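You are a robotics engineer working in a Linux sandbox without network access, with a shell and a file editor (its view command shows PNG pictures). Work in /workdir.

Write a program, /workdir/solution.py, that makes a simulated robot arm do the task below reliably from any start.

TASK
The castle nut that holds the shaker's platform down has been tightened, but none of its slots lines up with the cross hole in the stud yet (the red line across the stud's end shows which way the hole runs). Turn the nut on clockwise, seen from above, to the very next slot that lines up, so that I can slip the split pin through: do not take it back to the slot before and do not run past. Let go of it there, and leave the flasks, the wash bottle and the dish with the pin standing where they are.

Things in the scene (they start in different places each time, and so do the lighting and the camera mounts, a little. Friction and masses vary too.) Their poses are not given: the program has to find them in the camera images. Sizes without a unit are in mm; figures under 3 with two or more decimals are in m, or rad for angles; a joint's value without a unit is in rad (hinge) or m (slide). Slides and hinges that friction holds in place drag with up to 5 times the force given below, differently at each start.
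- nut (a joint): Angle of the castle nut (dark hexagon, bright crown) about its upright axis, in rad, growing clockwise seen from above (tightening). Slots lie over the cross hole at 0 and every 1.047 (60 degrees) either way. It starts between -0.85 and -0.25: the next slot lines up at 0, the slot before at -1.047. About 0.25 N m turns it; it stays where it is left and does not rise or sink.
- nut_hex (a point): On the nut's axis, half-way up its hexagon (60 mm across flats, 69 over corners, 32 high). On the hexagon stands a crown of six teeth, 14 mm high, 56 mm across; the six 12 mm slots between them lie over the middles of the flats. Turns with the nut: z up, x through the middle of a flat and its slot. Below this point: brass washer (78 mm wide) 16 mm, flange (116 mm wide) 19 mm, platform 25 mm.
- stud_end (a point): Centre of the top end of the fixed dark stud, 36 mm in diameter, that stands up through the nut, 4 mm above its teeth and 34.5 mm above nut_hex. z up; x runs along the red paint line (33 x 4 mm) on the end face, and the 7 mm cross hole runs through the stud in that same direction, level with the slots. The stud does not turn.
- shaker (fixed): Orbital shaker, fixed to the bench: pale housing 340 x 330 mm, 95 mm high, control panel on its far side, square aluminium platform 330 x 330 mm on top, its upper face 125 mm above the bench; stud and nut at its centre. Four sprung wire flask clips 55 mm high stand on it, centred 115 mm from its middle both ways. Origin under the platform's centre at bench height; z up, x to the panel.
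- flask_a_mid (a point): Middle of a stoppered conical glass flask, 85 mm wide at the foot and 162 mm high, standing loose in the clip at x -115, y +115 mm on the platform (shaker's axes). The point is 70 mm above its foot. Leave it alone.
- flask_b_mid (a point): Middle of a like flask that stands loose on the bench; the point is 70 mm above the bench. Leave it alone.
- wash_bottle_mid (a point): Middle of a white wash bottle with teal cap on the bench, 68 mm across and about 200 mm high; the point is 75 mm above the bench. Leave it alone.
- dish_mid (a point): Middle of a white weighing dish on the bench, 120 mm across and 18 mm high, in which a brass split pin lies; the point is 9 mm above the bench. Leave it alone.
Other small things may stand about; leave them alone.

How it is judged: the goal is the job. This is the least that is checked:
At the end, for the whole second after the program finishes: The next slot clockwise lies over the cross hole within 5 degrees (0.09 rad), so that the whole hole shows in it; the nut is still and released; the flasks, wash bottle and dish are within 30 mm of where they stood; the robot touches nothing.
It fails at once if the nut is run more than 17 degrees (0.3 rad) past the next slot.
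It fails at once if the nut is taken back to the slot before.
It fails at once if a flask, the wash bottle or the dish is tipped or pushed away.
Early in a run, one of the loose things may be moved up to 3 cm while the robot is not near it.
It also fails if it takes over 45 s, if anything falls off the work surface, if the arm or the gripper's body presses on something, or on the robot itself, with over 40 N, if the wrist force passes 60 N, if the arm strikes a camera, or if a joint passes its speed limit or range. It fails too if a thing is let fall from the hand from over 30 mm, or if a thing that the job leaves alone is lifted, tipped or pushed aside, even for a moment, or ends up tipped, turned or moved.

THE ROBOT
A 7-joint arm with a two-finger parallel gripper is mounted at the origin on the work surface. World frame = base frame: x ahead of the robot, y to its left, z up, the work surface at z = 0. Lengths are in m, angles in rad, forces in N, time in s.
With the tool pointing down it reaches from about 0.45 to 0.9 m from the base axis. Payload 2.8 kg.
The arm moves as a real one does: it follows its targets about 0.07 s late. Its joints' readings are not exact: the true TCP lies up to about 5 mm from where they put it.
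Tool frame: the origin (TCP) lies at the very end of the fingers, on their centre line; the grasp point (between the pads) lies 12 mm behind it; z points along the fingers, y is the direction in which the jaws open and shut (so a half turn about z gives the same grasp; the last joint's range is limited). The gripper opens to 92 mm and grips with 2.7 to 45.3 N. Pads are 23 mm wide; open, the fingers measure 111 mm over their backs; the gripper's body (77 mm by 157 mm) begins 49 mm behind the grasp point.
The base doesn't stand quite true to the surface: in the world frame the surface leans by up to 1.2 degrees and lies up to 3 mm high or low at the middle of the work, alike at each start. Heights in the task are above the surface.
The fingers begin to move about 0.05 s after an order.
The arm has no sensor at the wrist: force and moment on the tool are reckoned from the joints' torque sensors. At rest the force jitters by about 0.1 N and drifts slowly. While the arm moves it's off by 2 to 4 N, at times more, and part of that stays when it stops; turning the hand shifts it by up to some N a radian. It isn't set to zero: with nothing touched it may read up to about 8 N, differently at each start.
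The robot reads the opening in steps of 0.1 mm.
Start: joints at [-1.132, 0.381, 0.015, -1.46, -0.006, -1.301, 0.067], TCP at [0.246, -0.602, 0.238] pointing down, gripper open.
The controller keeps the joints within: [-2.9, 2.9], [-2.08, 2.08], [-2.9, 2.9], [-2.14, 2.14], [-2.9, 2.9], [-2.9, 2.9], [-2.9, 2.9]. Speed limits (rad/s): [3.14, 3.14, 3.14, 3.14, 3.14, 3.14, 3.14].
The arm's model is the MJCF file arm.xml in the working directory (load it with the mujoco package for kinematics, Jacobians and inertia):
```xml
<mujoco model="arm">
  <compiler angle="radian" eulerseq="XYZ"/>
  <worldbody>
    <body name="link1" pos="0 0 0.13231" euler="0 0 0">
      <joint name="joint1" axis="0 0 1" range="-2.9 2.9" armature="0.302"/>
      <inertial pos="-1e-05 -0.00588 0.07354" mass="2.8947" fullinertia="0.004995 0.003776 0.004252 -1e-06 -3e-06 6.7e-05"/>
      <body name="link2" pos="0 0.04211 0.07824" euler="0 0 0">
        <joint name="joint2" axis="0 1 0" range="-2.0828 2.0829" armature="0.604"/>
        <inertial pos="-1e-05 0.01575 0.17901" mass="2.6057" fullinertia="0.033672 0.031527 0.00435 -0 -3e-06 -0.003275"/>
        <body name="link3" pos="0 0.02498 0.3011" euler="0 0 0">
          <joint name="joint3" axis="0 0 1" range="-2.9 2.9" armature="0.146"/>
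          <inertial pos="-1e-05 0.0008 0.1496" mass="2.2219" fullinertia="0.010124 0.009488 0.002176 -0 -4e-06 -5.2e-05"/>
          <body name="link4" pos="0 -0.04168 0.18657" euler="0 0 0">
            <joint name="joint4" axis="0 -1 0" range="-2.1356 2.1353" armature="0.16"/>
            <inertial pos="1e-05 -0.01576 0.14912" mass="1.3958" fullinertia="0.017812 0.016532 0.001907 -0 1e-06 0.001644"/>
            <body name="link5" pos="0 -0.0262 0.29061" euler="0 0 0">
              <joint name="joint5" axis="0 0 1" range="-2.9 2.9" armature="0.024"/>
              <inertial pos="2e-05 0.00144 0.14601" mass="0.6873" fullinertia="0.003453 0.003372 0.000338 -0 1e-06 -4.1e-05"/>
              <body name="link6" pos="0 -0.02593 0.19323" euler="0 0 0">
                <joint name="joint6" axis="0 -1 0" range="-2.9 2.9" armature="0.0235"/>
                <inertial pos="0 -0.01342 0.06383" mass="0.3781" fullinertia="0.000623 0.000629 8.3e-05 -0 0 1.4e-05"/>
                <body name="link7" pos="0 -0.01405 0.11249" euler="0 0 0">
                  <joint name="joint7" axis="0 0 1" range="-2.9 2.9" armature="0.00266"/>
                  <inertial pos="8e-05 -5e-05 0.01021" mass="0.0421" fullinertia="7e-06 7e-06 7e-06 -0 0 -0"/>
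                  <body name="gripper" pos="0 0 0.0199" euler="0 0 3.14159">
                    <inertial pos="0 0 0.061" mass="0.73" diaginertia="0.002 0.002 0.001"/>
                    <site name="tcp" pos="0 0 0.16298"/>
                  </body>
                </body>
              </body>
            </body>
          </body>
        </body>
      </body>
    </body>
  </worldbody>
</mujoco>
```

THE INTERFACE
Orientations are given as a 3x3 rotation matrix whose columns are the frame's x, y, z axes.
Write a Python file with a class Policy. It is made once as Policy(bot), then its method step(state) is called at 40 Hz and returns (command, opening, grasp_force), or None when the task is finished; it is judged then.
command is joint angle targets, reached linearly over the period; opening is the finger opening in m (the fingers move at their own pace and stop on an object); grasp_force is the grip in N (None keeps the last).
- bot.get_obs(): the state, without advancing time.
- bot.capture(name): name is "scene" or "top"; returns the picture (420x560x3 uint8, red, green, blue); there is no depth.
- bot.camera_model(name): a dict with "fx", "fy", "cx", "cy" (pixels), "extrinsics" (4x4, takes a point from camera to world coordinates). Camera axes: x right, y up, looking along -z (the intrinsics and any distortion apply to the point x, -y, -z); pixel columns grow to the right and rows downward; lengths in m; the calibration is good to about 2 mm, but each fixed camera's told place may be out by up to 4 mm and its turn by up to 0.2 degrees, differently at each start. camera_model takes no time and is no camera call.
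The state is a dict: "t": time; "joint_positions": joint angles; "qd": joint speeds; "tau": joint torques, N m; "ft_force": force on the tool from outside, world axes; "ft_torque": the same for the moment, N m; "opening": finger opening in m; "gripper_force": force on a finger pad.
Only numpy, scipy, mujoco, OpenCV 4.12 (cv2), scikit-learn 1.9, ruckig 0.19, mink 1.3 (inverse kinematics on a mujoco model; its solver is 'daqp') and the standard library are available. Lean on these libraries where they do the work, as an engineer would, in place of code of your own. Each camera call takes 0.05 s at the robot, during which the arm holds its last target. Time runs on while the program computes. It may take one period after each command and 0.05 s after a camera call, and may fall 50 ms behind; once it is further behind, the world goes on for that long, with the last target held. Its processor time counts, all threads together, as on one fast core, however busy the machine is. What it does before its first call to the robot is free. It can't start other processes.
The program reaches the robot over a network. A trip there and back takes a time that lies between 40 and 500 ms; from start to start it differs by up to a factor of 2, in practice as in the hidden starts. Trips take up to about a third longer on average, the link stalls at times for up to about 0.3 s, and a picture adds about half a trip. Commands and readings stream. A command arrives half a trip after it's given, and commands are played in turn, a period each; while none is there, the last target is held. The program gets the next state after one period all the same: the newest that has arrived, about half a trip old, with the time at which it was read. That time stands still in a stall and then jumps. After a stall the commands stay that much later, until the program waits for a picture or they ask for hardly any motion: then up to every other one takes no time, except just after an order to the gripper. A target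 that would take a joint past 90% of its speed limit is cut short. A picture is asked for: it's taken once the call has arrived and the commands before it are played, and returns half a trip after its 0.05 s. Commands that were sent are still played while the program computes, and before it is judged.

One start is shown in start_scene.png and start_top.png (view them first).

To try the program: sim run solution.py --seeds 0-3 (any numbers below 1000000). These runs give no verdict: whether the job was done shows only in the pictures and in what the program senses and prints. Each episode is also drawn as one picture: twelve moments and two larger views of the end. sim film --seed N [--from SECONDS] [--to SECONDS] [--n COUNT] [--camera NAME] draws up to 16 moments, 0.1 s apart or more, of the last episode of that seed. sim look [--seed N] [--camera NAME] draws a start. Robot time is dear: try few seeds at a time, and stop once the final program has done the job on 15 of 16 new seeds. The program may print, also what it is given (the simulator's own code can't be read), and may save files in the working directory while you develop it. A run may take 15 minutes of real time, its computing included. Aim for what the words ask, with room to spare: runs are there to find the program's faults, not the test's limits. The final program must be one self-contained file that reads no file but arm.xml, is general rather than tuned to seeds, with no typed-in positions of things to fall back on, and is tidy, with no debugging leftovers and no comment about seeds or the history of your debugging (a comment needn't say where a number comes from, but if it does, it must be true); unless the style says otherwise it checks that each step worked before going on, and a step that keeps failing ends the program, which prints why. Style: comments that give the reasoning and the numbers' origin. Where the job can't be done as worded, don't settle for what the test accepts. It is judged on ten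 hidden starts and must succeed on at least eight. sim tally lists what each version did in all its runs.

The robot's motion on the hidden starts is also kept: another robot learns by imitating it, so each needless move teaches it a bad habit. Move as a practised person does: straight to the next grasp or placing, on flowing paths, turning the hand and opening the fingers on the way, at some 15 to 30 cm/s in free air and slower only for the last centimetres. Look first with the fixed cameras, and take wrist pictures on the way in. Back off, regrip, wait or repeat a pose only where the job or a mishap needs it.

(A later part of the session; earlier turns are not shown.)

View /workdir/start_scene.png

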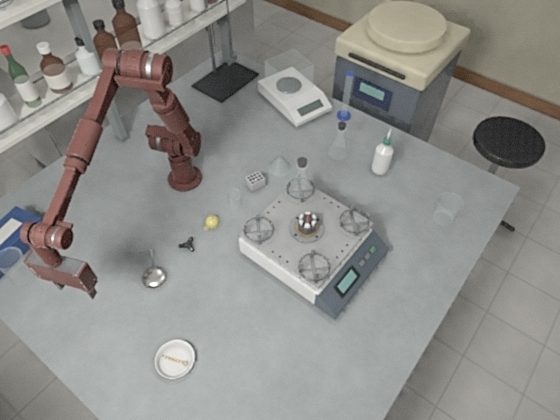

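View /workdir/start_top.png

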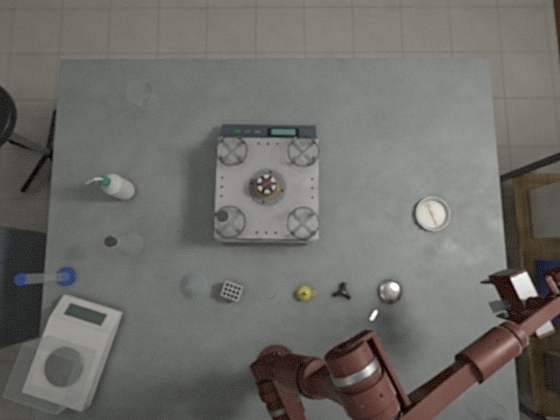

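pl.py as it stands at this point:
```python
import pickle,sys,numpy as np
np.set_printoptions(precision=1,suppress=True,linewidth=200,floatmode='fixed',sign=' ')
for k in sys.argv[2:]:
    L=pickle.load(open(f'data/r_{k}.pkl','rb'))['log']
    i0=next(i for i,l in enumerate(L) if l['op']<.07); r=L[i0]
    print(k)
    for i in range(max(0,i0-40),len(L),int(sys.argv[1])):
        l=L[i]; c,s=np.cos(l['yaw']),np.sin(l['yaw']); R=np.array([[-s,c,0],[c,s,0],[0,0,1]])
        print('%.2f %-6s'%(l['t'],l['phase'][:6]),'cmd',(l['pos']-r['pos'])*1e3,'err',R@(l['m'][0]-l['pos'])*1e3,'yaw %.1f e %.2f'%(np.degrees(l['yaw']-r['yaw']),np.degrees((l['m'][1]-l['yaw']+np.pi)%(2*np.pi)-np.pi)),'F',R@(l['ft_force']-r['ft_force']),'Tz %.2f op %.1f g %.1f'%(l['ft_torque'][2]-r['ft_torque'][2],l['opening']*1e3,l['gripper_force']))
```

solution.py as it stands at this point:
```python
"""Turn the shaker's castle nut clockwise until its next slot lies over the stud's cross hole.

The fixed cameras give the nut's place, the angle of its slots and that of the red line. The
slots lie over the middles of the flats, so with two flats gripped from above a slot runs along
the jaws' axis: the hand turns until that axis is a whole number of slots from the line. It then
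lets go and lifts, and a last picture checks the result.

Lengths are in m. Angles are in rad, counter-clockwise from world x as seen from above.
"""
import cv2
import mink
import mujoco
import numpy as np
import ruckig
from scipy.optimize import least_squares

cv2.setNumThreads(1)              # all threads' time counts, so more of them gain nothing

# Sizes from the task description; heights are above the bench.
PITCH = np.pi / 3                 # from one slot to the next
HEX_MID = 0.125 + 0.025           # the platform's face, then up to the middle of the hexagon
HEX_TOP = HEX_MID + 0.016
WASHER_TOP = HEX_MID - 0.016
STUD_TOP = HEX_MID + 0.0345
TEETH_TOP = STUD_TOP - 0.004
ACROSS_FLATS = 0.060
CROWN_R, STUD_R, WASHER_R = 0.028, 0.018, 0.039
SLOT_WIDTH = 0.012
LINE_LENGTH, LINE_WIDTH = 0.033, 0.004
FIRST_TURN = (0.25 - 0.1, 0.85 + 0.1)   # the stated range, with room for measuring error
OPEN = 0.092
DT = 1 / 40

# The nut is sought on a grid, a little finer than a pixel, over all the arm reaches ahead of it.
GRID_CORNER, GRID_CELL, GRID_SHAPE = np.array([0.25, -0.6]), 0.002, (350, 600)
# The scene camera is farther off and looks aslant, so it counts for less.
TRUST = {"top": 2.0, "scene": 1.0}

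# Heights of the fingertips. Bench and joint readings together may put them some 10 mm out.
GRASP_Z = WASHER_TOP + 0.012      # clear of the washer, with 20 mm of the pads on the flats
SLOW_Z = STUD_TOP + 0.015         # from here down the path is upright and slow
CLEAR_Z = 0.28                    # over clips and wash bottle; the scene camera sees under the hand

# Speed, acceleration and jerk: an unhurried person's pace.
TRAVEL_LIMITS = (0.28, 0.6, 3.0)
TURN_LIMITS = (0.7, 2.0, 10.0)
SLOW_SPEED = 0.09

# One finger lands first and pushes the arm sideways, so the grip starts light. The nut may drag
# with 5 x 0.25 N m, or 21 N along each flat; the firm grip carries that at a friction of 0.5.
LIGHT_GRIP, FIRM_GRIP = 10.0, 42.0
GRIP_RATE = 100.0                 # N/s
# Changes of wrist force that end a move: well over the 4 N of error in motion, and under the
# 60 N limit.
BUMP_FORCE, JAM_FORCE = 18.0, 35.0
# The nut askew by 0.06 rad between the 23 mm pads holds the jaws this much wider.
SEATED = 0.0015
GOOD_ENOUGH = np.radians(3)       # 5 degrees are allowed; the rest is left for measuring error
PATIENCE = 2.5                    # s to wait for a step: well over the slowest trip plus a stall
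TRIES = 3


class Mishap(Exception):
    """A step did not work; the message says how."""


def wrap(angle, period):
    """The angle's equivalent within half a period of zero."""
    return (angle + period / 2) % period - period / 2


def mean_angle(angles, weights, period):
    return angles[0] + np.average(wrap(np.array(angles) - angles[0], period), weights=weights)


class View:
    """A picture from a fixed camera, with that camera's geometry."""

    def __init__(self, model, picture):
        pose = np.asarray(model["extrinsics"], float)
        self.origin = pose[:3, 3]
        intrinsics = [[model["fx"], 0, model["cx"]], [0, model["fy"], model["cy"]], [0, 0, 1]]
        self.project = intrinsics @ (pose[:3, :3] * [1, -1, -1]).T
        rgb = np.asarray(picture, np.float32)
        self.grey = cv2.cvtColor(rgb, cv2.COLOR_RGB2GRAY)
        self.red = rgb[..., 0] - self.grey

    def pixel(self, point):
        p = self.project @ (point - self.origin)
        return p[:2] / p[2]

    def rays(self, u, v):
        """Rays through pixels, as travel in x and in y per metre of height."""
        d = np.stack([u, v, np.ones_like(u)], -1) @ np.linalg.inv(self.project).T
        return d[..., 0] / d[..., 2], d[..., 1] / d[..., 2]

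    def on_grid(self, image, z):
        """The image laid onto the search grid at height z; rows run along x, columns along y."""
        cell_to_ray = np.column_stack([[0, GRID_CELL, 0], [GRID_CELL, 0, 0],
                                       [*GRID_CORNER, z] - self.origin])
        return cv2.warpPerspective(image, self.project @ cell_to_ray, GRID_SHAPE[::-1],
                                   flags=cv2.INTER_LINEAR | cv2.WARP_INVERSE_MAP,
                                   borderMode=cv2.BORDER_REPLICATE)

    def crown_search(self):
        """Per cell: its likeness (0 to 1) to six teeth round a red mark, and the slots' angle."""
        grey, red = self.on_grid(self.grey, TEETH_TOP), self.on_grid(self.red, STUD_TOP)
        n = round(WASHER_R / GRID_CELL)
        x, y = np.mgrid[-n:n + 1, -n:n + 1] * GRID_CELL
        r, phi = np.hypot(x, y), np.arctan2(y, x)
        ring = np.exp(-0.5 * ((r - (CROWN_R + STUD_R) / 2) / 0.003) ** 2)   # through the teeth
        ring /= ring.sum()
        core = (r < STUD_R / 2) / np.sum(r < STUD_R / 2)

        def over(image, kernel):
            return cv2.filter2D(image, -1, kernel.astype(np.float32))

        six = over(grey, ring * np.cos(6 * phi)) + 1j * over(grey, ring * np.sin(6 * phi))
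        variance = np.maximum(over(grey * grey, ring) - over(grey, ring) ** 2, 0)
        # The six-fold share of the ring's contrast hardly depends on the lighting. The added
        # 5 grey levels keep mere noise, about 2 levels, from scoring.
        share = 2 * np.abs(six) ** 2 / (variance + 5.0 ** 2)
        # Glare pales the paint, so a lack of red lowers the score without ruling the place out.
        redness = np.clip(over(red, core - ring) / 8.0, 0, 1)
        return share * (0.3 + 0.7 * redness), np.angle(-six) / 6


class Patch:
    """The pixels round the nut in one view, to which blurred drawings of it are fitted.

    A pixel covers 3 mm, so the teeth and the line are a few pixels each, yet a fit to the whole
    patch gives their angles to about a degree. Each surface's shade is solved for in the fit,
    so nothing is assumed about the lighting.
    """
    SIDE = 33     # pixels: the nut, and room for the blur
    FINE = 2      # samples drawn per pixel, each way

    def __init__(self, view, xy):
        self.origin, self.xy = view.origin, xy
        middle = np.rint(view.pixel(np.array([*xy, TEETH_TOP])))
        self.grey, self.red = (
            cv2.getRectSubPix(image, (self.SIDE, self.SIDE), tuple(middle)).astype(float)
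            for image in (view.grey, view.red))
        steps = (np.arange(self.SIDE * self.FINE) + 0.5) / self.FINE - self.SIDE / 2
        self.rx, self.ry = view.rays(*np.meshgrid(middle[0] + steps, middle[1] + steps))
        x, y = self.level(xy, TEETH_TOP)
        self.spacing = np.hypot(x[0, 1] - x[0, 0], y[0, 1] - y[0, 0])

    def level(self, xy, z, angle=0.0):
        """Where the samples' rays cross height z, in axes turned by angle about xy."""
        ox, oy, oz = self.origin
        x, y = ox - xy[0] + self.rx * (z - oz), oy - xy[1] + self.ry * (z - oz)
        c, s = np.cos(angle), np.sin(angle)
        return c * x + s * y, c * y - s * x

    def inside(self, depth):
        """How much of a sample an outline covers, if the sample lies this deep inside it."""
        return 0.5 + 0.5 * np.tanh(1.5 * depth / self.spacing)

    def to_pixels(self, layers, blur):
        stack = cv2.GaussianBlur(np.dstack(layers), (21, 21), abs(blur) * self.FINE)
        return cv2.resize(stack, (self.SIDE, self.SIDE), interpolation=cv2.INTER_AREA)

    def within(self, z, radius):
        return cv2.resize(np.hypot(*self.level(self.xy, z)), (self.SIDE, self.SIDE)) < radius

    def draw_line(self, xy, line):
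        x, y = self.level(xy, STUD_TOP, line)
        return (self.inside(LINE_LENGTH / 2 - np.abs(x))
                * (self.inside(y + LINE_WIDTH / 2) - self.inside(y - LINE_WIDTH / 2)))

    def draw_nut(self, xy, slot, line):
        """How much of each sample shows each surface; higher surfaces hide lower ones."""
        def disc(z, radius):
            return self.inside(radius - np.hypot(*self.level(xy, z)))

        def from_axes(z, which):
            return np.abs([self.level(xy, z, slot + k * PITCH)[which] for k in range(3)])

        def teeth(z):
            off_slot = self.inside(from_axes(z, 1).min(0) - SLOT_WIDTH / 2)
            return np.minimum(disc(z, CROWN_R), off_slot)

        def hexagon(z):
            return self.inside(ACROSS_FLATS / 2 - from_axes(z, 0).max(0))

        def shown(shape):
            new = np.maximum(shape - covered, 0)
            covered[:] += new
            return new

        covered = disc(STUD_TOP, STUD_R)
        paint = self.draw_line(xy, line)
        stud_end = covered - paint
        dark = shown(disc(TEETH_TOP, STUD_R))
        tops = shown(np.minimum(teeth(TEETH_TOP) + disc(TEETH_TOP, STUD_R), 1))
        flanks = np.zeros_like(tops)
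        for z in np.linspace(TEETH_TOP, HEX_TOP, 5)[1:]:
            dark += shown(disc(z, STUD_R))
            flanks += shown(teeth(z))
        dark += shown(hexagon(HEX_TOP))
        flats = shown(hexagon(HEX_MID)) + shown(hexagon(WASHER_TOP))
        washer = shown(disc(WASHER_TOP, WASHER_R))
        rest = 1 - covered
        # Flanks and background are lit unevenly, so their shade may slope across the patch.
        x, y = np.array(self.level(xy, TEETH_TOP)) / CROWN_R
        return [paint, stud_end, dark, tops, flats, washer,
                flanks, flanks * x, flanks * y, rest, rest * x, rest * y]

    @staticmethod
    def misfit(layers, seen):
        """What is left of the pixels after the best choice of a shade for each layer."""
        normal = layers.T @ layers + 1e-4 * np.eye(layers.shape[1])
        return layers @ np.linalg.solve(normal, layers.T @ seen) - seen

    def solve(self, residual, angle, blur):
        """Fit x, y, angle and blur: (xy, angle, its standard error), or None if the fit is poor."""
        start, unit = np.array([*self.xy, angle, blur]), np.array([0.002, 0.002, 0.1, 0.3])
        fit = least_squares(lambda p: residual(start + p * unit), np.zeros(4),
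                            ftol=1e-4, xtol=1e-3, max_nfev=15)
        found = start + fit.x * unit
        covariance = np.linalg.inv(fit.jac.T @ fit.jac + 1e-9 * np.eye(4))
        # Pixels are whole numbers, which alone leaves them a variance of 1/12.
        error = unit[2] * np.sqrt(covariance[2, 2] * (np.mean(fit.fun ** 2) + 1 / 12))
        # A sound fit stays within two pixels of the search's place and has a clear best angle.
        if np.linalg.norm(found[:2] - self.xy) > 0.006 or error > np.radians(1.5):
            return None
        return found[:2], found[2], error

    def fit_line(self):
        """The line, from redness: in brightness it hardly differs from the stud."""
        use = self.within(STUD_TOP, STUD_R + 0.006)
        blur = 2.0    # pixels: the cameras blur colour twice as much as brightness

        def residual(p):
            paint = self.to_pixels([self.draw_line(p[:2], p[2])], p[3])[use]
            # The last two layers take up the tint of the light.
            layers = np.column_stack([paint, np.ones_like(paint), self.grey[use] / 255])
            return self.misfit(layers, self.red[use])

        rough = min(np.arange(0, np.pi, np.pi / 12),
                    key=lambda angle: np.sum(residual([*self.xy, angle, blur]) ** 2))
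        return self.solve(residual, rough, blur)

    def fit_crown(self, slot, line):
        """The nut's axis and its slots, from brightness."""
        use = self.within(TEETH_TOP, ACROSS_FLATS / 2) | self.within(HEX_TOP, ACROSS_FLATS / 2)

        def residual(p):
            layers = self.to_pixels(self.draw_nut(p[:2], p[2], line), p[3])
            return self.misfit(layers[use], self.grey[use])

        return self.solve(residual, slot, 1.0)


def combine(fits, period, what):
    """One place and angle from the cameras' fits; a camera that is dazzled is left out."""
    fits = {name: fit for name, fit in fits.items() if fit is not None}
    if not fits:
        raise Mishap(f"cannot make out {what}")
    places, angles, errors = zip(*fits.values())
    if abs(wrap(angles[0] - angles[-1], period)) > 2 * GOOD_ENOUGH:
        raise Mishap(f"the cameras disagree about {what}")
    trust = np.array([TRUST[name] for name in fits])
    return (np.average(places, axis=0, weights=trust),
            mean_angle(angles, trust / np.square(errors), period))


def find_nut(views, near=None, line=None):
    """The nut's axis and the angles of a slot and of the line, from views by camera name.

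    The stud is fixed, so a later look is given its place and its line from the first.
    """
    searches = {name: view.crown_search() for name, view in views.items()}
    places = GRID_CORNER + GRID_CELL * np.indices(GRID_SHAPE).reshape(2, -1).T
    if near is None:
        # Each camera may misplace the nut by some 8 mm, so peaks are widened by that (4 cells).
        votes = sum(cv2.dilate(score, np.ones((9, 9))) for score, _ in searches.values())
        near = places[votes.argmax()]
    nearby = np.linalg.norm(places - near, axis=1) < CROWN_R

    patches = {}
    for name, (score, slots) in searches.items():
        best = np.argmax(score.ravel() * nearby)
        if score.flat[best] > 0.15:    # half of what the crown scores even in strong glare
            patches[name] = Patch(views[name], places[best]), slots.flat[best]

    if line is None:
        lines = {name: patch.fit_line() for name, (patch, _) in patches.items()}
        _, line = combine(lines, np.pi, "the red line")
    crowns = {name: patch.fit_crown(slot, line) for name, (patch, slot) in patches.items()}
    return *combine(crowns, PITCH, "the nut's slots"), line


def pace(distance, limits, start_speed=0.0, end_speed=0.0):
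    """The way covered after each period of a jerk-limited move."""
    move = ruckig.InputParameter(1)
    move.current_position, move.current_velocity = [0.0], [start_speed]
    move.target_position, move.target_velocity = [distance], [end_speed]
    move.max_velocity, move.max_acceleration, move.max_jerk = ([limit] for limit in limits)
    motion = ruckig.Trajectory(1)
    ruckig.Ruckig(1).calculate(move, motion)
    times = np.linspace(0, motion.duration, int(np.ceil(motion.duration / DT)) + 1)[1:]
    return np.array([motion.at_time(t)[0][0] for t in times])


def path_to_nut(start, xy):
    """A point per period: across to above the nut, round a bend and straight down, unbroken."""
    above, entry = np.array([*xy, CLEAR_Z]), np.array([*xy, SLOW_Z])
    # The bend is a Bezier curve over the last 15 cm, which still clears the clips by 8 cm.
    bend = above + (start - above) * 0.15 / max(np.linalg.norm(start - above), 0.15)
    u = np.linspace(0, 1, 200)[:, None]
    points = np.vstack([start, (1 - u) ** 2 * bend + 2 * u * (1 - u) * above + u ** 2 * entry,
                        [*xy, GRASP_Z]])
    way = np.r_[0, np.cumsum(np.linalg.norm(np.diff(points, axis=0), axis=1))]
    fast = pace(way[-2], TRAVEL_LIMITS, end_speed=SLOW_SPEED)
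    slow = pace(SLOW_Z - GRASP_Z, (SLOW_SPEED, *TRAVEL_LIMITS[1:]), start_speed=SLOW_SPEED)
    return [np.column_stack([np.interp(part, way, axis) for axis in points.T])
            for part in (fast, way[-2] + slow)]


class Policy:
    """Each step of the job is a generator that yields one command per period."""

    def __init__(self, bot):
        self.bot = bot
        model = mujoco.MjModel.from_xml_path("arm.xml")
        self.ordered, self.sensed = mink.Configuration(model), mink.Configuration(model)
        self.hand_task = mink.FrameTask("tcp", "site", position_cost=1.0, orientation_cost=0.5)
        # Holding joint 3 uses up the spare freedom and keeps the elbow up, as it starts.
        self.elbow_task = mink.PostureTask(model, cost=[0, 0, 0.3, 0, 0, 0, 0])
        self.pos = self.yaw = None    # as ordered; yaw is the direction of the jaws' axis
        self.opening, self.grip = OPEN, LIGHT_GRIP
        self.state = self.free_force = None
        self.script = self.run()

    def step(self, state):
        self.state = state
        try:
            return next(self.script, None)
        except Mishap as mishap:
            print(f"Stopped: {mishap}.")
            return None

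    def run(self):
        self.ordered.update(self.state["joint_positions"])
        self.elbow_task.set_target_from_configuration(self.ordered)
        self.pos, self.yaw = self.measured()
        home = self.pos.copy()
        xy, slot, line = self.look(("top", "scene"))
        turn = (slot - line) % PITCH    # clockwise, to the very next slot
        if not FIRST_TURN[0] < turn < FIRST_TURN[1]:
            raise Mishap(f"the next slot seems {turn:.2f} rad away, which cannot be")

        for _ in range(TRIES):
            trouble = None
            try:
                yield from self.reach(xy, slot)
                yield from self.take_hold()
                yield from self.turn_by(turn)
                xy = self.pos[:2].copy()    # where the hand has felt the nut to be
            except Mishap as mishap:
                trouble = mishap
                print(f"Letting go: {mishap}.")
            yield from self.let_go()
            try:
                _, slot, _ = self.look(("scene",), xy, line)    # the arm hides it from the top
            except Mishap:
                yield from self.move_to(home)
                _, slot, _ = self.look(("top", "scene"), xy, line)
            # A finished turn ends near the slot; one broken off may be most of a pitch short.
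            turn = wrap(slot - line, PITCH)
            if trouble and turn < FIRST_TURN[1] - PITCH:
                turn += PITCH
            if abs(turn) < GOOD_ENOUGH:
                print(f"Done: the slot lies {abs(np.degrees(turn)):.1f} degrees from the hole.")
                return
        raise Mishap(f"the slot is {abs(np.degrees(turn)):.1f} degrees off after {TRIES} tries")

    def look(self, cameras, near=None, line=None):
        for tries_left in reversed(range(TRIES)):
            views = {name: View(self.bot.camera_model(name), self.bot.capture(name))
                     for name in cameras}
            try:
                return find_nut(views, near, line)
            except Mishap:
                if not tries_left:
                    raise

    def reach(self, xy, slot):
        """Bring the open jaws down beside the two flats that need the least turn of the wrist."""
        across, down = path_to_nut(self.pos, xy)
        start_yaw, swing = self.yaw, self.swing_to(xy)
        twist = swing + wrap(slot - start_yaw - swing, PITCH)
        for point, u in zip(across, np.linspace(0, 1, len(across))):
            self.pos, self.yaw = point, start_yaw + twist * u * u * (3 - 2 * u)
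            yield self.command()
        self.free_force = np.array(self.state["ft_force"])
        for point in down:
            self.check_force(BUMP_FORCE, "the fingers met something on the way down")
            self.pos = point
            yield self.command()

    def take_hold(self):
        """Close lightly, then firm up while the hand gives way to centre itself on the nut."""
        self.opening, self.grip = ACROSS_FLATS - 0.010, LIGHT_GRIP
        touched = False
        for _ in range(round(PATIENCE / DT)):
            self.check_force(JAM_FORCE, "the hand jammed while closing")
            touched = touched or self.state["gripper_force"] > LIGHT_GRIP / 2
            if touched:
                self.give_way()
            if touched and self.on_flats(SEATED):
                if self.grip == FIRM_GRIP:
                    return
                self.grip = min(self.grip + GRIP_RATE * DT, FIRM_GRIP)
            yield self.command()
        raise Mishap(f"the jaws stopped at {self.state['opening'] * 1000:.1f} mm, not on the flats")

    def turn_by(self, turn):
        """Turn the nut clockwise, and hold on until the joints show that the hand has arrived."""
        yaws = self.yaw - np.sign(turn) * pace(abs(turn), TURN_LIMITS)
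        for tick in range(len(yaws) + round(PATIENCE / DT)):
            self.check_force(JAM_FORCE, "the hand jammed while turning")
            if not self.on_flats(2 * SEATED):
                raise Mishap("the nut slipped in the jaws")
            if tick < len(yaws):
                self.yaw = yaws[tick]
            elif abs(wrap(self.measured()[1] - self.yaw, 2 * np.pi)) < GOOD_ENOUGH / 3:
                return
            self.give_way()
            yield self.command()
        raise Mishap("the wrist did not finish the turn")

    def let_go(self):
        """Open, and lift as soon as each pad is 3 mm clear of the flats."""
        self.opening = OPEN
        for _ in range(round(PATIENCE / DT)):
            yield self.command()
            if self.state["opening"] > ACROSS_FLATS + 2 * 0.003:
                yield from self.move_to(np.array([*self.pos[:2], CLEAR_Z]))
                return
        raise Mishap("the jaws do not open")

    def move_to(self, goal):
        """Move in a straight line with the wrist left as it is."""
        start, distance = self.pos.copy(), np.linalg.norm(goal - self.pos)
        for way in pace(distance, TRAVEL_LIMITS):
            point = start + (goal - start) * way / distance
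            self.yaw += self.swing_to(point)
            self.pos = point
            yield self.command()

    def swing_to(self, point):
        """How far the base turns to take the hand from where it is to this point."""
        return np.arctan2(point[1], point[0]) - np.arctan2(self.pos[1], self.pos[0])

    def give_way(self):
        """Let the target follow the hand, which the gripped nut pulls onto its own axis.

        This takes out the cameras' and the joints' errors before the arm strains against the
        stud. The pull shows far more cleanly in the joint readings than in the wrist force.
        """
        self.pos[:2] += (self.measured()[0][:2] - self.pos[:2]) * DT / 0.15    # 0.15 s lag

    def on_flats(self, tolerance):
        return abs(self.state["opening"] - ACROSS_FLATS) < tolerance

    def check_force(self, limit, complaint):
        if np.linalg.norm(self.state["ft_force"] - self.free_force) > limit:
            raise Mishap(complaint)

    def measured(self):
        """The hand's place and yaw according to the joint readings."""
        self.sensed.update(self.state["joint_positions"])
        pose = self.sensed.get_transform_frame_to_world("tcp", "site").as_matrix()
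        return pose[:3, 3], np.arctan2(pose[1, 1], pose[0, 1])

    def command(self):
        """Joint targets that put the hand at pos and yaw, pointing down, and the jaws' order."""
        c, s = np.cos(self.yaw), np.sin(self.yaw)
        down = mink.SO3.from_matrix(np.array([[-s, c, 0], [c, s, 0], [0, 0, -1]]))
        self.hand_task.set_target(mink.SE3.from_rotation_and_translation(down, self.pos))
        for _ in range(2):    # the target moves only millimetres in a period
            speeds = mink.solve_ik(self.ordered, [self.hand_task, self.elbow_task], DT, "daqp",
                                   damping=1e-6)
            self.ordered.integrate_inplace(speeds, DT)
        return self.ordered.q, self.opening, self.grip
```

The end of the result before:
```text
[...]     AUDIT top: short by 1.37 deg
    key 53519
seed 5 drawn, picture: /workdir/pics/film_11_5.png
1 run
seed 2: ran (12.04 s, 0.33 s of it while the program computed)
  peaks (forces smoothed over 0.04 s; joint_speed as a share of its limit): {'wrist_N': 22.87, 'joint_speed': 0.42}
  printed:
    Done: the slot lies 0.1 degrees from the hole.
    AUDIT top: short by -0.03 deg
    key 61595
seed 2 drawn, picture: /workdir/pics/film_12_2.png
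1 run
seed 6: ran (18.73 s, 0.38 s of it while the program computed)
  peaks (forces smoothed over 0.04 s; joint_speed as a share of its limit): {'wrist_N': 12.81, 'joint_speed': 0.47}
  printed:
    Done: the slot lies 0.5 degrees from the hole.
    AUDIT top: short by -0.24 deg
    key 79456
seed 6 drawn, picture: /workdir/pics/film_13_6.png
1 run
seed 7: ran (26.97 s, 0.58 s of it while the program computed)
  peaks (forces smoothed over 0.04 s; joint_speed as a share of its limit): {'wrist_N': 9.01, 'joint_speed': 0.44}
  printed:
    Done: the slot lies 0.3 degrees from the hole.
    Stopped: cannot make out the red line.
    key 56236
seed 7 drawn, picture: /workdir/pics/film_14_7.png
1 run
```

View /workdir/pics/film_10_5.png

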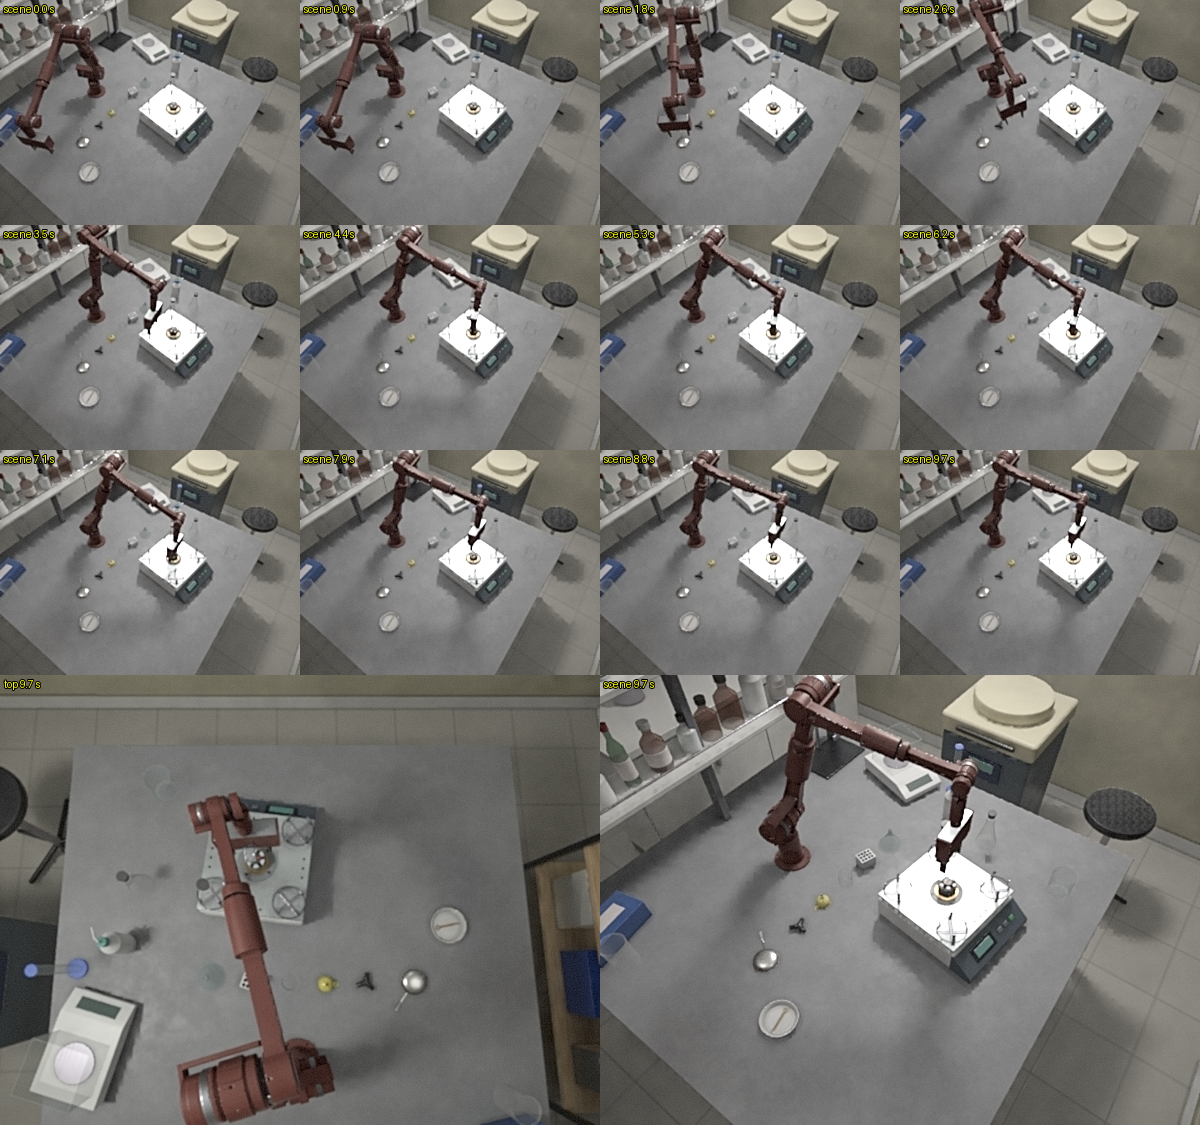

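```bash
cd /workdir; cat > tv.py <<'E'
import pickle,glob,sys
from solution import *
D=np.degrees
rows=[]
for f in ([f'data/r_{k}.pkl' for k in sys.argv[1:]] or sorted(glob.glob('data/r_*.pkl'))):
    d=pickle.load(open(f,'rb')); r=[]
    felt=[l['pos'][:2] for l in d['log'] if l['phase'].startswith('turn')][-1]
    places = GRID_CORNER + GRID_CELL * np.indices(GRID_SHAPE).reshape(2, -1).T
    nb=np.linalg.norm(places-felt,axis=1)<.028
    for n,p in d['pics']:
        v=View(d['cam'][n],p); sc,an=v.crown_search(); b=np.argmax(sc.ravel()*nb)
        P=Patch(v,places[b]); l=P.fit_line(); c=P.fit_crown(an.flat[b],l[1] if l else 0)
        print(f[7:-4],n[:3],'sc %.2f/%.2f'%(sc.flat[b],(sc.ravel()*~nb).max()),'line',l and '%.1f(%.1f)'%(D(l[1]),D(l[2])),'slot',c and '%.1f(%.1f) %s'%(D(c[1])%60,D(c[2]),((c[0]-felt)*1e3).round(1)))
        u,w=np.rint(v.pixel(np.array([*felt,.18]))).astype(int)
        r.append(cv2.resize(p[w-20:w+20,u-20:u+20],None,fx=5,fy=5,interpolation=cv2.INTER_CUBIC))
    rows.append(np.hstack(r[:3]))
if len(rows)%2: rows.append(0*rows[0])
cv2.imwrite('o.png',np.vstack([np.hstack(rows[i:i+2]) for i in range(0,len(rows),2)])[...,::-1])
E
python tv.py
```

View /workdir/o.png

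```text
27294 top sc 0.79/0.28 line 23.5(0.4) slot 58.0(0.2) [ 1.8 -4.6]
27294 sce sc 0.30/0.11 line 21.5(0.9) slot 58.7(0.3) [-7.9 -1.8]
27294 sce sc 0.27/0.09 line 21.5(0.9) slot 22.8(0.3) [-7.9 -1.4]
51487 top sc 0.79/0.21 line 108.0(0.3) slot 21.2(0.2) [-1.1 -8.5]
51487 sce sc 0.66/0.14 line 110.7(0.4) slot 22.0(0.3) [-2.5 -4.6]
51487 sce sc 0.68/0.15 line 110.8(0.3) slot 48.2(0.3) [-2.4 -4.4]
53519 top sc 0.80/0.21 line 95.9(0.3) slot 52.8(0.2) [ 1.9 -4. ]
53519 sce sc 0.22/0.11 line None slot 54.2(0.5) [ 1.9 -6.7]
53519 sce sc 0.25/0.11 line None slot 34.5(0.5) [ 2.1 -6.6]
53519 top sc 0.78/0.20 line 94.3(0.3) slot 35.6(0.2) [ 2.3 -3.8]
56236 top sc 0.77/0.16 line 45.3(0.5) slot 17.2(0.2) [-1.7 -5.9]
56236 sce sc 0.64/0.11 line 45.9(0.7) slot 17.0(0.3) [ 0.6 -4.6]
56236 top sc 0.78/0.14 line 46.2(0.5) slot 51.8(0.2) [-2.  -6.1]
56236 sce sc 0.64/0.11 line 46.2(0.6) slot 51.6(0.3) [ 0.5 -4.4]
56236 top sc 0.79/0.14 line 45.9(0.4) slot 45.7(0.2) [-1.8 -6. ]
56236 sce sc 0.64/0.11 line 46.4(0.7) slot 45.7(0.4) [ 0.5 -4.2]
56236 top sc 0.79/0.14 line 46.1(0.4) slot 45.7(0.2) [-1.8 -6. ]
56236 top sc 0.79/0.14 line 46.5(0.4) slot 45.7(0.2) [-1.8 -6. ]
56236 top sc 0.79/0.14 line 46.5(0.4) slot 45.7(0.2) [-1.8 -6. ]
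61595 top sc 0.82/0.31 line 90.0(0.4) slot 46.4(0.2) [-2.9 -3.5]
61595 sce sc 0.65/0.13 line 90.4(0.4) slot 46.8(0.3) [-9.1  0.6]
61595 sce sc 0.64/0.11 line 89.9(0.4) slot 30.3(0.3) [-8.9  0.5]
61595 top sc 0.82/0.29 line 89.4(0.4) slot 29.3(0.2) [-3.  -3.6]
74295 top sc 0.81/0.31 line 0.5(0.3) slot 23.0(0.2) [-2.5  2.6]
74295 sce sc 0.52/0.10 line 1.0(0.7) slot 22.8(0.4) [ 3.  -4.5]
74295 sce sc 0.52/0.09 line 1.7(0.6) slot 0.5(0.3) [ 3.  -4.5]
79456 top sc 0.80/0.20 line 146.0(0.3) slot 56.8(0.2) [  2.2 -12.2]
79456 sce sc 0.68/0.11 line 146.7(0.4) slot 56.7(0.3) [  3.5 -10.5]
79456 sce sc 0.63/0.12 line 146.8(0.5) slot 32.5(0.3) [  3.2 -10.3]
79456 sce sc 0.65/0.12 line 147.1(0.4) slot 26.6(0.3) [  3.2 -10.2]
79456 top sc 0.77/0.22 line 146.7(0.3) slot 26.5(0.2) [  2.  -12.4]
87920 top sc 0.82/0.20 line 124.2(0.4) slot 32.7(0.2) [ 0.4 -5.9]
87920 sce sc 0.70/0.09 line 124.7(0.4) slot 33.4(0.3) [-0.6 -4.7]
87920 sce sc 0.69/0.15 line 123.7(0.3) slot 4.8(0.3) [-0.6 -4.3]
```

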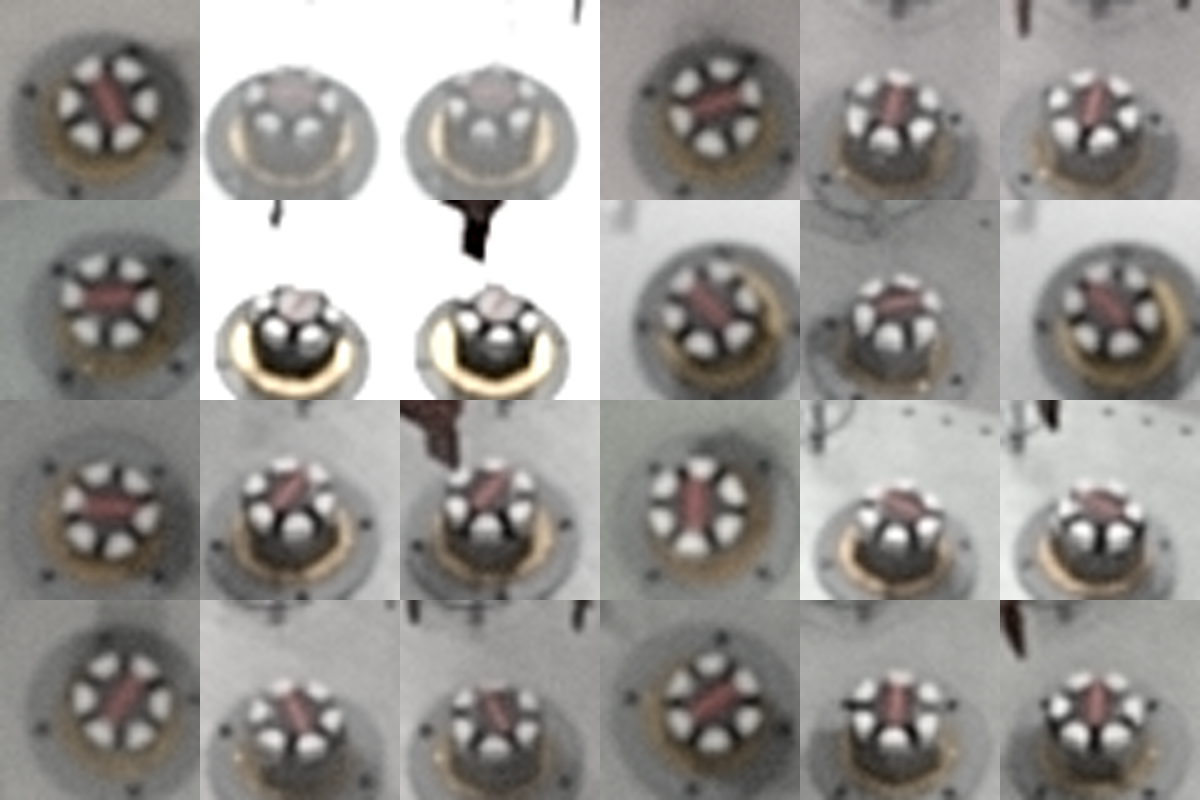

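```bash
cd /workdir; cat > tl.py <<'E'
import pickle,glob,sys
from solution import *
D=np.degrees
def fl(P,c,l0,mode,rad):
    use=P.within(STUD_TOP,rad)
    lay=P.draw_nut(c[0],c[1],l0)
    ex=[np.ones(use.sum())]
    if 'g' in mode: ex.append(P.grey[use]/255)
    if 'b' in mode: ex.append(cv2.GaussianBlur(P.grey,(0,0),1.7)[use]/255)
    L=P.to_pixels(lay,2.)[use]
    if 'w' in mode: ex.append(L[:,5])
    if 't' in mode: ex+=[L[:,3]+L[:,6]]
    if 's' in mode: ex+=[L[:,1]]
    def res(p):
        return P.misfit(np.column_stack([P.to_pixels([P.draw_line(p[:2],p[2])],p[3])[use]]+ex),P.red[use])
    r=P.solve(res,l0,2.)
    return D(r[1]) if r else np.nan
V=[('g',.024),('',.024),('b',.024),('bw',.024),('gbw',.024),('gbws',.024),('bws',.024),('wts',.024),('b',.02),('bw',.02),('gbws',.028)]
print(V); S=[]
for f in sorted(glob.glob('data/r_*.pkl')):
    d=pickle.load(open(f,'rb')); R=[];N=[]
    felt=[l['pos'][:2] for l in d['log'] if l['phase'].startswith('turn')][-1]
    places = GRID_CORNER + GRID_CELL * np.indices(GRID_SHAPE).reshape(2, -1).T
    nb=np.linalg.norm(places-felt,axis=1)<.028; l0=None
    for n,p in d['pics'][:5]:
        v=View(d['cam'][n],p); sc,an=v.crown_search(); b=np.argmax(sc.ravel()*nb)
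        P=Patch(v,places[b]); l0=l0 or P.fit_line()[1]; c=P.fit_crown(an.flat[b],l0)
        R.append([fl(P,c,l0,*m) for m in V]); print(f[7:-4],n[:3],' '.join('%6.1f'%x for x in R[-1]))
    S.append(np.nanstd(R,0,ddof=1))
print(np.sqrt(np.nanmean(np.square(S),0)).round(2))
E
python tl.py
```

```text
[('g', 0.024), ('', 0.024), ('b', 0.024), ('bw', 0.024), ('gbw', 0.024), ('gbws', 0.024), ('bws', 0.024), ('wts', 0.024), ('b', 0.02), ('bw', 0.02), ('gbws', 0.028)]
27294 top   23.5   23.5   23.5   22.8   22.8   22.7   22.7   22.8   23.1   22.7   22.7
27294 sce   21.5   21.5   21.5   21.5   21.6   21.6   21.4   21.5   22.0   22.0   21.5
27294 sce   21.5   21.5   21.5   21.5   21.5   21.5   21.5   21.7   21.7   21.7   21.3
51487 top  108.0  108.0  108.1  108.6  108.6  108.8  108.8  108.8  108.4  108.6  109.1
51487 sce  110.7  110.7  110.7  110.7  110.7  110.6  110.6  110.5  110.9  110.9  110.6
51487 sce  110.8  110.8  110.8  110.8  110.8  110.8  110.8  110.8  110.9  110.9  110.8
53519 top   95.9   95.9   95.9   95.4   95.3   95.3   95.3   95.2   95.4   95.3   95.3
53519 sce    nan    nan    nan    nan    nan    nan    nan    nan    nan    nan    nan
53519 sce    nan    nan    nan    nan    nan   97.3   97.3   98.2    nan    nan   96.6
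53519 top   94.3   94.3   94.3   94.1   94.1   94.2   94.2   94.1   94.2   94.3   94.2
56236 top   45.3   45.3   45.2   44.7   44.7   44.8   44.8   44.6   45.2   44.9   44.7
56236 sce   45.9   45.8   46.0   46.0   45.8   46.8   47.1   47.3   45.9   45.9   47.0
56236 top   46.2   46.4   46.2   46.1   46.1   46.0   46.0   46.1   46.3   46.3   45.7
56236 sce   46.2   46.1   46.4   46.4   46.2   46.6   47.1   46.9   45.7   45.7   47.0
56236 top   45.9   45.9   46.0   45.8   45.9   45.7   45.8   45.7   45.9   45.9   45.6
61595 top   90.0   90.0   90.0   90.6   90.6   90.4   90.4   90.4   90.2   90.4   90.3
61595 sce   90.4   90.4   90.4   90.5   90.4   90.7   90.8   91.4   90.3   90.4   90.7
61595 sce   89.9   89.9   89.9   90.0   89.8   90.1   90.4   90.5   89.7   89.7   90.3
61595 top   89.4   89.4   89.4   90.0   89.9   89.8   89.8   89.8   89.6   89.9   89.8
74295 top    0.5    0.6    0.5    0.7    0.7    0.7    0.8    1.0    0.6    0.7    0.8
74295 sce    1.0    1.3    1.0    1.1    1.2    0.7    0.5   -2.3    0.9    0.9    0.6
74295 sce    1.7    2.0    1.4    1.4    1.6    0.8    0.6   -0.5    1.4    1.4    1.2
79456 top  146.0  146.0  146.0  146.1  146.1  146.2  146.1  146.2  146.1  146.2  146.2
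79456 sce  146.7  146.7  146.7  146.7  146.7  146.5  146.5  146.6  146.9  146.9  146.5
79456 sce  146.8  146.8  146.8  146.8  146.8  146.7  146.6  146.8  146.8  146.7  146.6
79456 sce  147.1  147.1  147.1  147.0  147.0  147.1  147.1  147.0  146.9  146.9  147.2
79456 top  146.7  146.7  146.7  146.9  146.9  146.9  146.8  146.8  147.0  147.0  147.1
87920 top  124.2  124.2  124.2  124.3  124.2  124.4  124.6  124.6  124.2  124.3  124.4
87920 sce  124.7  124.7  124.7  124.7  124.7  124.9  124.9  124.9  124.7  124.8  124.9
87920 sce  123.7  123.7  123.8  123.8  123.7  123.8  123.8  123.9  123.7  123.7  123.7
[0.88 0.89 0.87 0.7  0.69 0.82 0.86 1.15 0.73 0.65 0.76]
```

```bash
cd /workdir; python - <<'E'
s=open('solution.py').read()
def rep(a,b):
    global s
    assert s.count(a)==1,a
    s=s.replace(a,b)
rep("use = self.within(STUD_TOP, STUD_R + 0.006)","use = self.within(STUD_TOP, STUD_R + 0.002)    # farther out, the washer's colour bleeds in")
rep("# half of what the crown scores even in strong glare","# the crown scores 0.5 to 0.8, and 0.2 in strong glare")
rep("CLEAR_Z = 0.28 ","CLEAR_Z = 0.29 ")
rep("# The bend is a Bezier curve over the last 15 cm, which still clears the clips by 8 cm.","# The bend is a Bezier curve over the last 15 cm; it sinks only once it is past the clips.")
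rep("""            trouble = None
""","")
rep("""to be
            except Mishap as mishap:
                trouble = mishap
""","""to be
                likely_left = 0.0
            except Mishap as mishap:
                likely_left = turn / 2      # anything from none of the turn to all of it
""")
rep("""            # A finished turn ends near the slot; one broken off may be most of a pitch short.
            turn = wrap(slot - line, PITCH)
            if trouble and turn < FIRST_TURN[1] - PITCH:
                turn += PITCH
""","""            # The slots look alike: ours is the one nearest to where it should be by now.
            turn = likely_left + wrap(slot - line - likely_left, PITCH)
""")
open('solution.py','w').write(s)
E
python tv.py | awk '{print $1,$2,$6}' | paste - - - -
t(){ (cat solution.py; echo "MODE='$1'; OFF=np.array($2)"; cat fault.py logwrap.py) > dev.py; sim run dev.py --seeds $3; }
t none "[-.011,-.018]" 0; python pl.py 1 27294 >/dev/null
```

```text
27294 top 23.1(0.3)	27294 sce 22.1(1.0)	27294 sce 21.6(0.9)	51487 top 108.4(0.3)
51487 sce 110.8(0.4)	51487 sce 110.9(0.3)	53519 top 95.4(0.3)	53519 sce None
53519 sce None	53519 top 94.1(0.3)	56236 top 45.2(0.3)	56236 sce 45.6(0.7)
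56236 top 46.3(0.3)	56236 sce 45.3(0.7)	56236 top 45.8(0.3)	56236 sce 45.8(0.7)
56236 top 46.1(0.3)	56236 top 46.3(0.3)	56236 top 46.4(0.4)	61595 top 90.2(0.3)
61595 sce 90.4(0.4)	61595 sce 89.7(0.4)	61595 top 89.6(0.3)	74295 top 0.7(0.3)
74295 sce 1.1(0.7)	74295 sce 1.8(0.7)	79456 top 146.1(0.3)	79456 sce 146.9(0.4)
79456 sce 146.8(0.5)	79456 sce 146.9(0.5)	79456 top 146.9(0.3)	87920 top 124.3(0.4)
87920 sce 124.8(0.4)	87920 sce 123.7(0.3)		
seed 0: stopped at 4.25 s: the force at the wrist passed 60 N (4.25 s, 0.2 s of it while the program computed)
  peaks (forces smoothed over 0.04 s; joint_speed as a share of its limit): {'wrist_N': 60.67, 'joint_speed': 0.16}
  printed:
    Letting go: the fingers met something on the way down.
seed 0 drawn, picture: /workdir/pics/film_15_0.png
1 run
```

```bash
cd /workdir; python - <<'E'
s=open('solution.py').read()
a="# 60 N limit.\n"
assert s.count(a)==1
s=s.replace(a,"# 60 N limit. The link is too slow for this to catch a hard landing on the nut; what prevents\n# that is the 16 mm that the open jaws leave on each side.\n")
open('solution.py','w').write(s)
E
sim run solution.py --seeds 100-103; sim run solution.py --seeds 104-107
```

```text
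seed 100: ran (9.98 s, 0.28 s of it while the program computed)
  peaks (forces smoothed over 0.04 s; joint_speed as a share of its limit): {'wrist_N': 8.01, 'joint_speed': 0.22}
  printed:
    Done: the slot lies 0.2 degrees from the hole.
seed 101: ran (9.32 s, 0.23 s of it while the program computed)
  peaks (forces smoothed over 0.04 s; joint_speed as a share of its limit): {'wrist_N': 7.7, 'joint_speed': 0.21}
  printed:
    Done: the slot lies 0.9 degrees from the hole.
seed 102: ran (9.97 s, 0.28 s of it while the program computed)
  peaks (forces smoothed over 0.04 s; joint_speed as a share of its limit): {'wrist_N': 4.4, 'joint_speed': 0.41}
  printed:
    Done: the slot lies 0.5 degrees from the hole.
seed 103: ran (9.67 s, 0.22 s of it while the program computed)
  peaks (forces smoothed over 0.04 s; joint_speed as a share of its limit): {'wrist_N': 8.52, 'joint_speed': 0.46}
  printed:
    Done: the slot lies 0.1 degrees from the hole.
seed 100 drawn, picture: /workdir/pics/film_19_100.png
seed 101 drawn, picture: /workdir/pics/film_19_101.png
seed 102 drawn, picture: /workdir/pics/film_19_102.png
seed 103 drawn, picture: /workdir/pics/film_19_103.png
4 run
seed 104: ran (9.87 s, 0.23 s of it while the program computed)
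  peaks (forces smoothed over 0.04 s; joint_speed as a share of its limit): {'wrist_N': 5.42, 'joint_speed': 0.25}
  printed:
    Done: the slot lies 1.1 degrees from the hole.
seed 105: ran (10.94 s, 0.31 s of it while the program computed)
  peaks (forces smoothed over 0.04 s; joint_speed as a share of its limit): {'wrist_N': 4.18, 'joint_speed': 0.46}
  printed:
    Done: the slot lies 0.4 degrees from the hole.
seed 106: ran (10.29 s, 0.28 s of it while the program computed)
  peaks (forces smoothed over 0.04 s; joint_speed as a share of its limit): {'wrist_N': 8.18, 'joint_speed': 0.22}
  printed:
    Done: the slot lies 0.6 degrees from the hole.
seed 107: ran (9.82 s, 0.2 s of it while the program computed)
  peaks (forces smoothed over 0.04 s; joint_speed as a share of its limit): {'wrist_N': 9.59, 'joint_speed': 0.38}
  printed:
    Done: the slot lies 0.3 degrees from the hole.
seed 104 drawn, picture: /workdir/pics/film_23_104.png
seed 105 drawn, picture: /workdir/pics/film_23_105.png
seed 106 drawn, picture: /workdir/pics/film_23_106.png
seed 107 drawn, picture: /workdir/pics/film_23_107.png
4 run
```

```bash
cd /workdir; sim run solution.py --seeds 108-111 | grep -v drawn; sim run solution.py --seeds 112-115 | grep -v drawn; sim tally; python - <<'E'
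import cv2,glob,numpy as np
T=[]
for s in range(100,116):
    im=cv2.imread(sorted(glob.glob(f'pics/film_*_{s}.png'))[-1])
    T.append(cv2.resize(np.hstack([im[30:215,60:260],im[480:665,960:1160]]),None,fx=1.15,fy=1.15,interpolation=cv2.INTER_CUBIC))
cv2.imwrite('o.png',np.vstack([np.hstack(T[i:i+4]) for i in range(0,16,4)]))
E
```

View /workdir/o.png

```text
seed 108: ran (9.59 s, 0.21 s of it while the program computed)
  peaks (forces smoothed over 0.04 s; joint_speed as a share of its limit): {'wrist_N': 6.63, 'joint_speed': 0.42}
  printed:
    Done: the slot lies 0.5 degrees from the hole.
seed 109: ran (10.52 s, 0.22 s of it while the program computed)
  peaks (forces smoothed over 0.04 s; joint_speed as a share of its limit): {'wrist_N': 8.47, 'joint_speed': 0.23}
  printed:
    Done: the slot lies 0.5 degrees from the hole.
seed 110: ran (9.87 s, 0.27 s of it while the program computed)
  peaks (forces smoothed over 0.04 s; joint_speed as a share of its limit): {'wrist_N': 12.09, 'joint_speed': 0.29}
  printed:
    Done: the slot lies 0.0 degrees from the hole.
seed 111: ran (9.02 s, 0.26 s of it while the program computed)
  peaks (forces smoothed over 0.04 s; joint_speed as a share of its limit): {'wrist_N': 13.34, 'joint_speed': 0.27}
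  printed:
    Done: the slot lies 0.8 degrees from the hole.
4 run
seed 112: ran (10.81 s, 0.25 s of it while the program computed)
  peaks (forces smoothed over 0.04 s; joint_speed as a share of its limit): {'wrist_N': 6.12, 'joint_speed': 0.25}
  printed:
    Done: the slot lies 0.6 degrees from the hole.
seed 113: ran (9.65 s, 0.32 s of it while the program computed)
  peaks (forces smoothed over 0.04 s; joint_speed as a share of its limit): {'wrist_N': 6.26, 'joint_speed': 0.38}
  printed:
    Done: the slot lies 0.8 degrees from the hole.
seed 114: ran (9.77 s, 0.28 s of it while the program computed)
  peaks (forces smoothed over 0.04 s; joint_speed as a share of its limit): {'wrist_N': 9.51, 'joint_speed': 0.35}
  printed:
    Done: the slot lies 0.7 degrees from the hole.
seed 115: ran (10.45 s, 0.31 s of it while the program computed)
  peaks (forces smoothed over 0.04 s; joint_speed as a share of its limit): {'wrist_N': 7.15, 'joint_speed': 0.38}
  printed:
    Done: the slot lies 0.0 degrees from the hole.
4 run
version 1, grab.py: 4 runs, on seeds 0-3; peak wrist force 0 N, highest fall 0 mm, largest shift of a thing to be left alone 0 mm
version 2, dev.py: 2 runs, on seeds 0-1; peak wrist force 10 N, highest fall 0 mm, largest shift of a thing to be left alone 0 mm
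version 3, dev.py: 4 runs, on seeds 2-5; peak wrist force 8 N, highest fall 0 mm, largest shift of a thing to be left alone 0 mm
version 4, dev.py: 1 runs, on seeds 5; peak wrist force 6 N, highest fall 0 mm, largest shift of a thing to be left alone 0 mm
version 5, dev.py: 1 runs, on seeds 2; peak wrist force 23 N, highest fall 0 mm, largest shift of a thing to be left alone 0 mm
version 6, dev.py: 1 runs, on seeds 6; peak wrist force 13 N, highest fall 0 mm, largest shift of a thing to be left alone 0 mm
version 7, dev.py: 1 runs, on seeds 7; peak wrist force 9 N, highest fall 0 mm, largest shift of a thing to be left alone 0 mm
version 8, dev.py: 1 runs, on seeds 0; peak wrist force 61 N, highest fall 0 mm, largest shift of a thing to be left alone 0 mm
version 9, solution.py as it stands: 16 runs, on seeds 100-115; peak wrist force 13 N, highest fall 0 mm, largest shift of a thing to be left alone 0 mm
```

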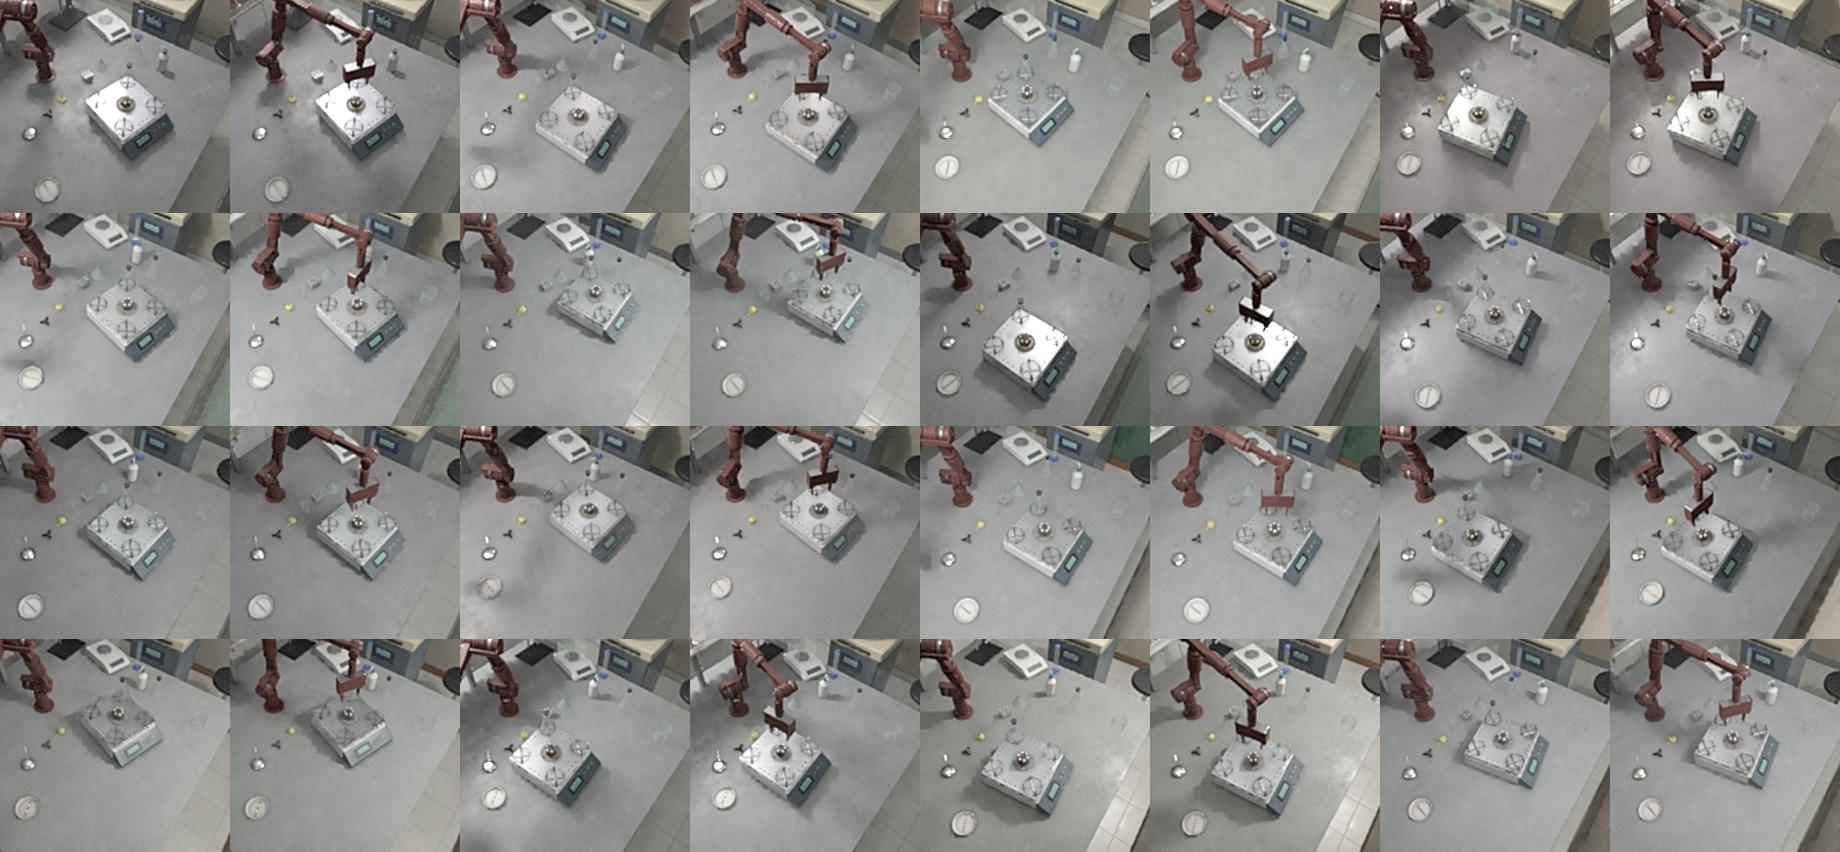

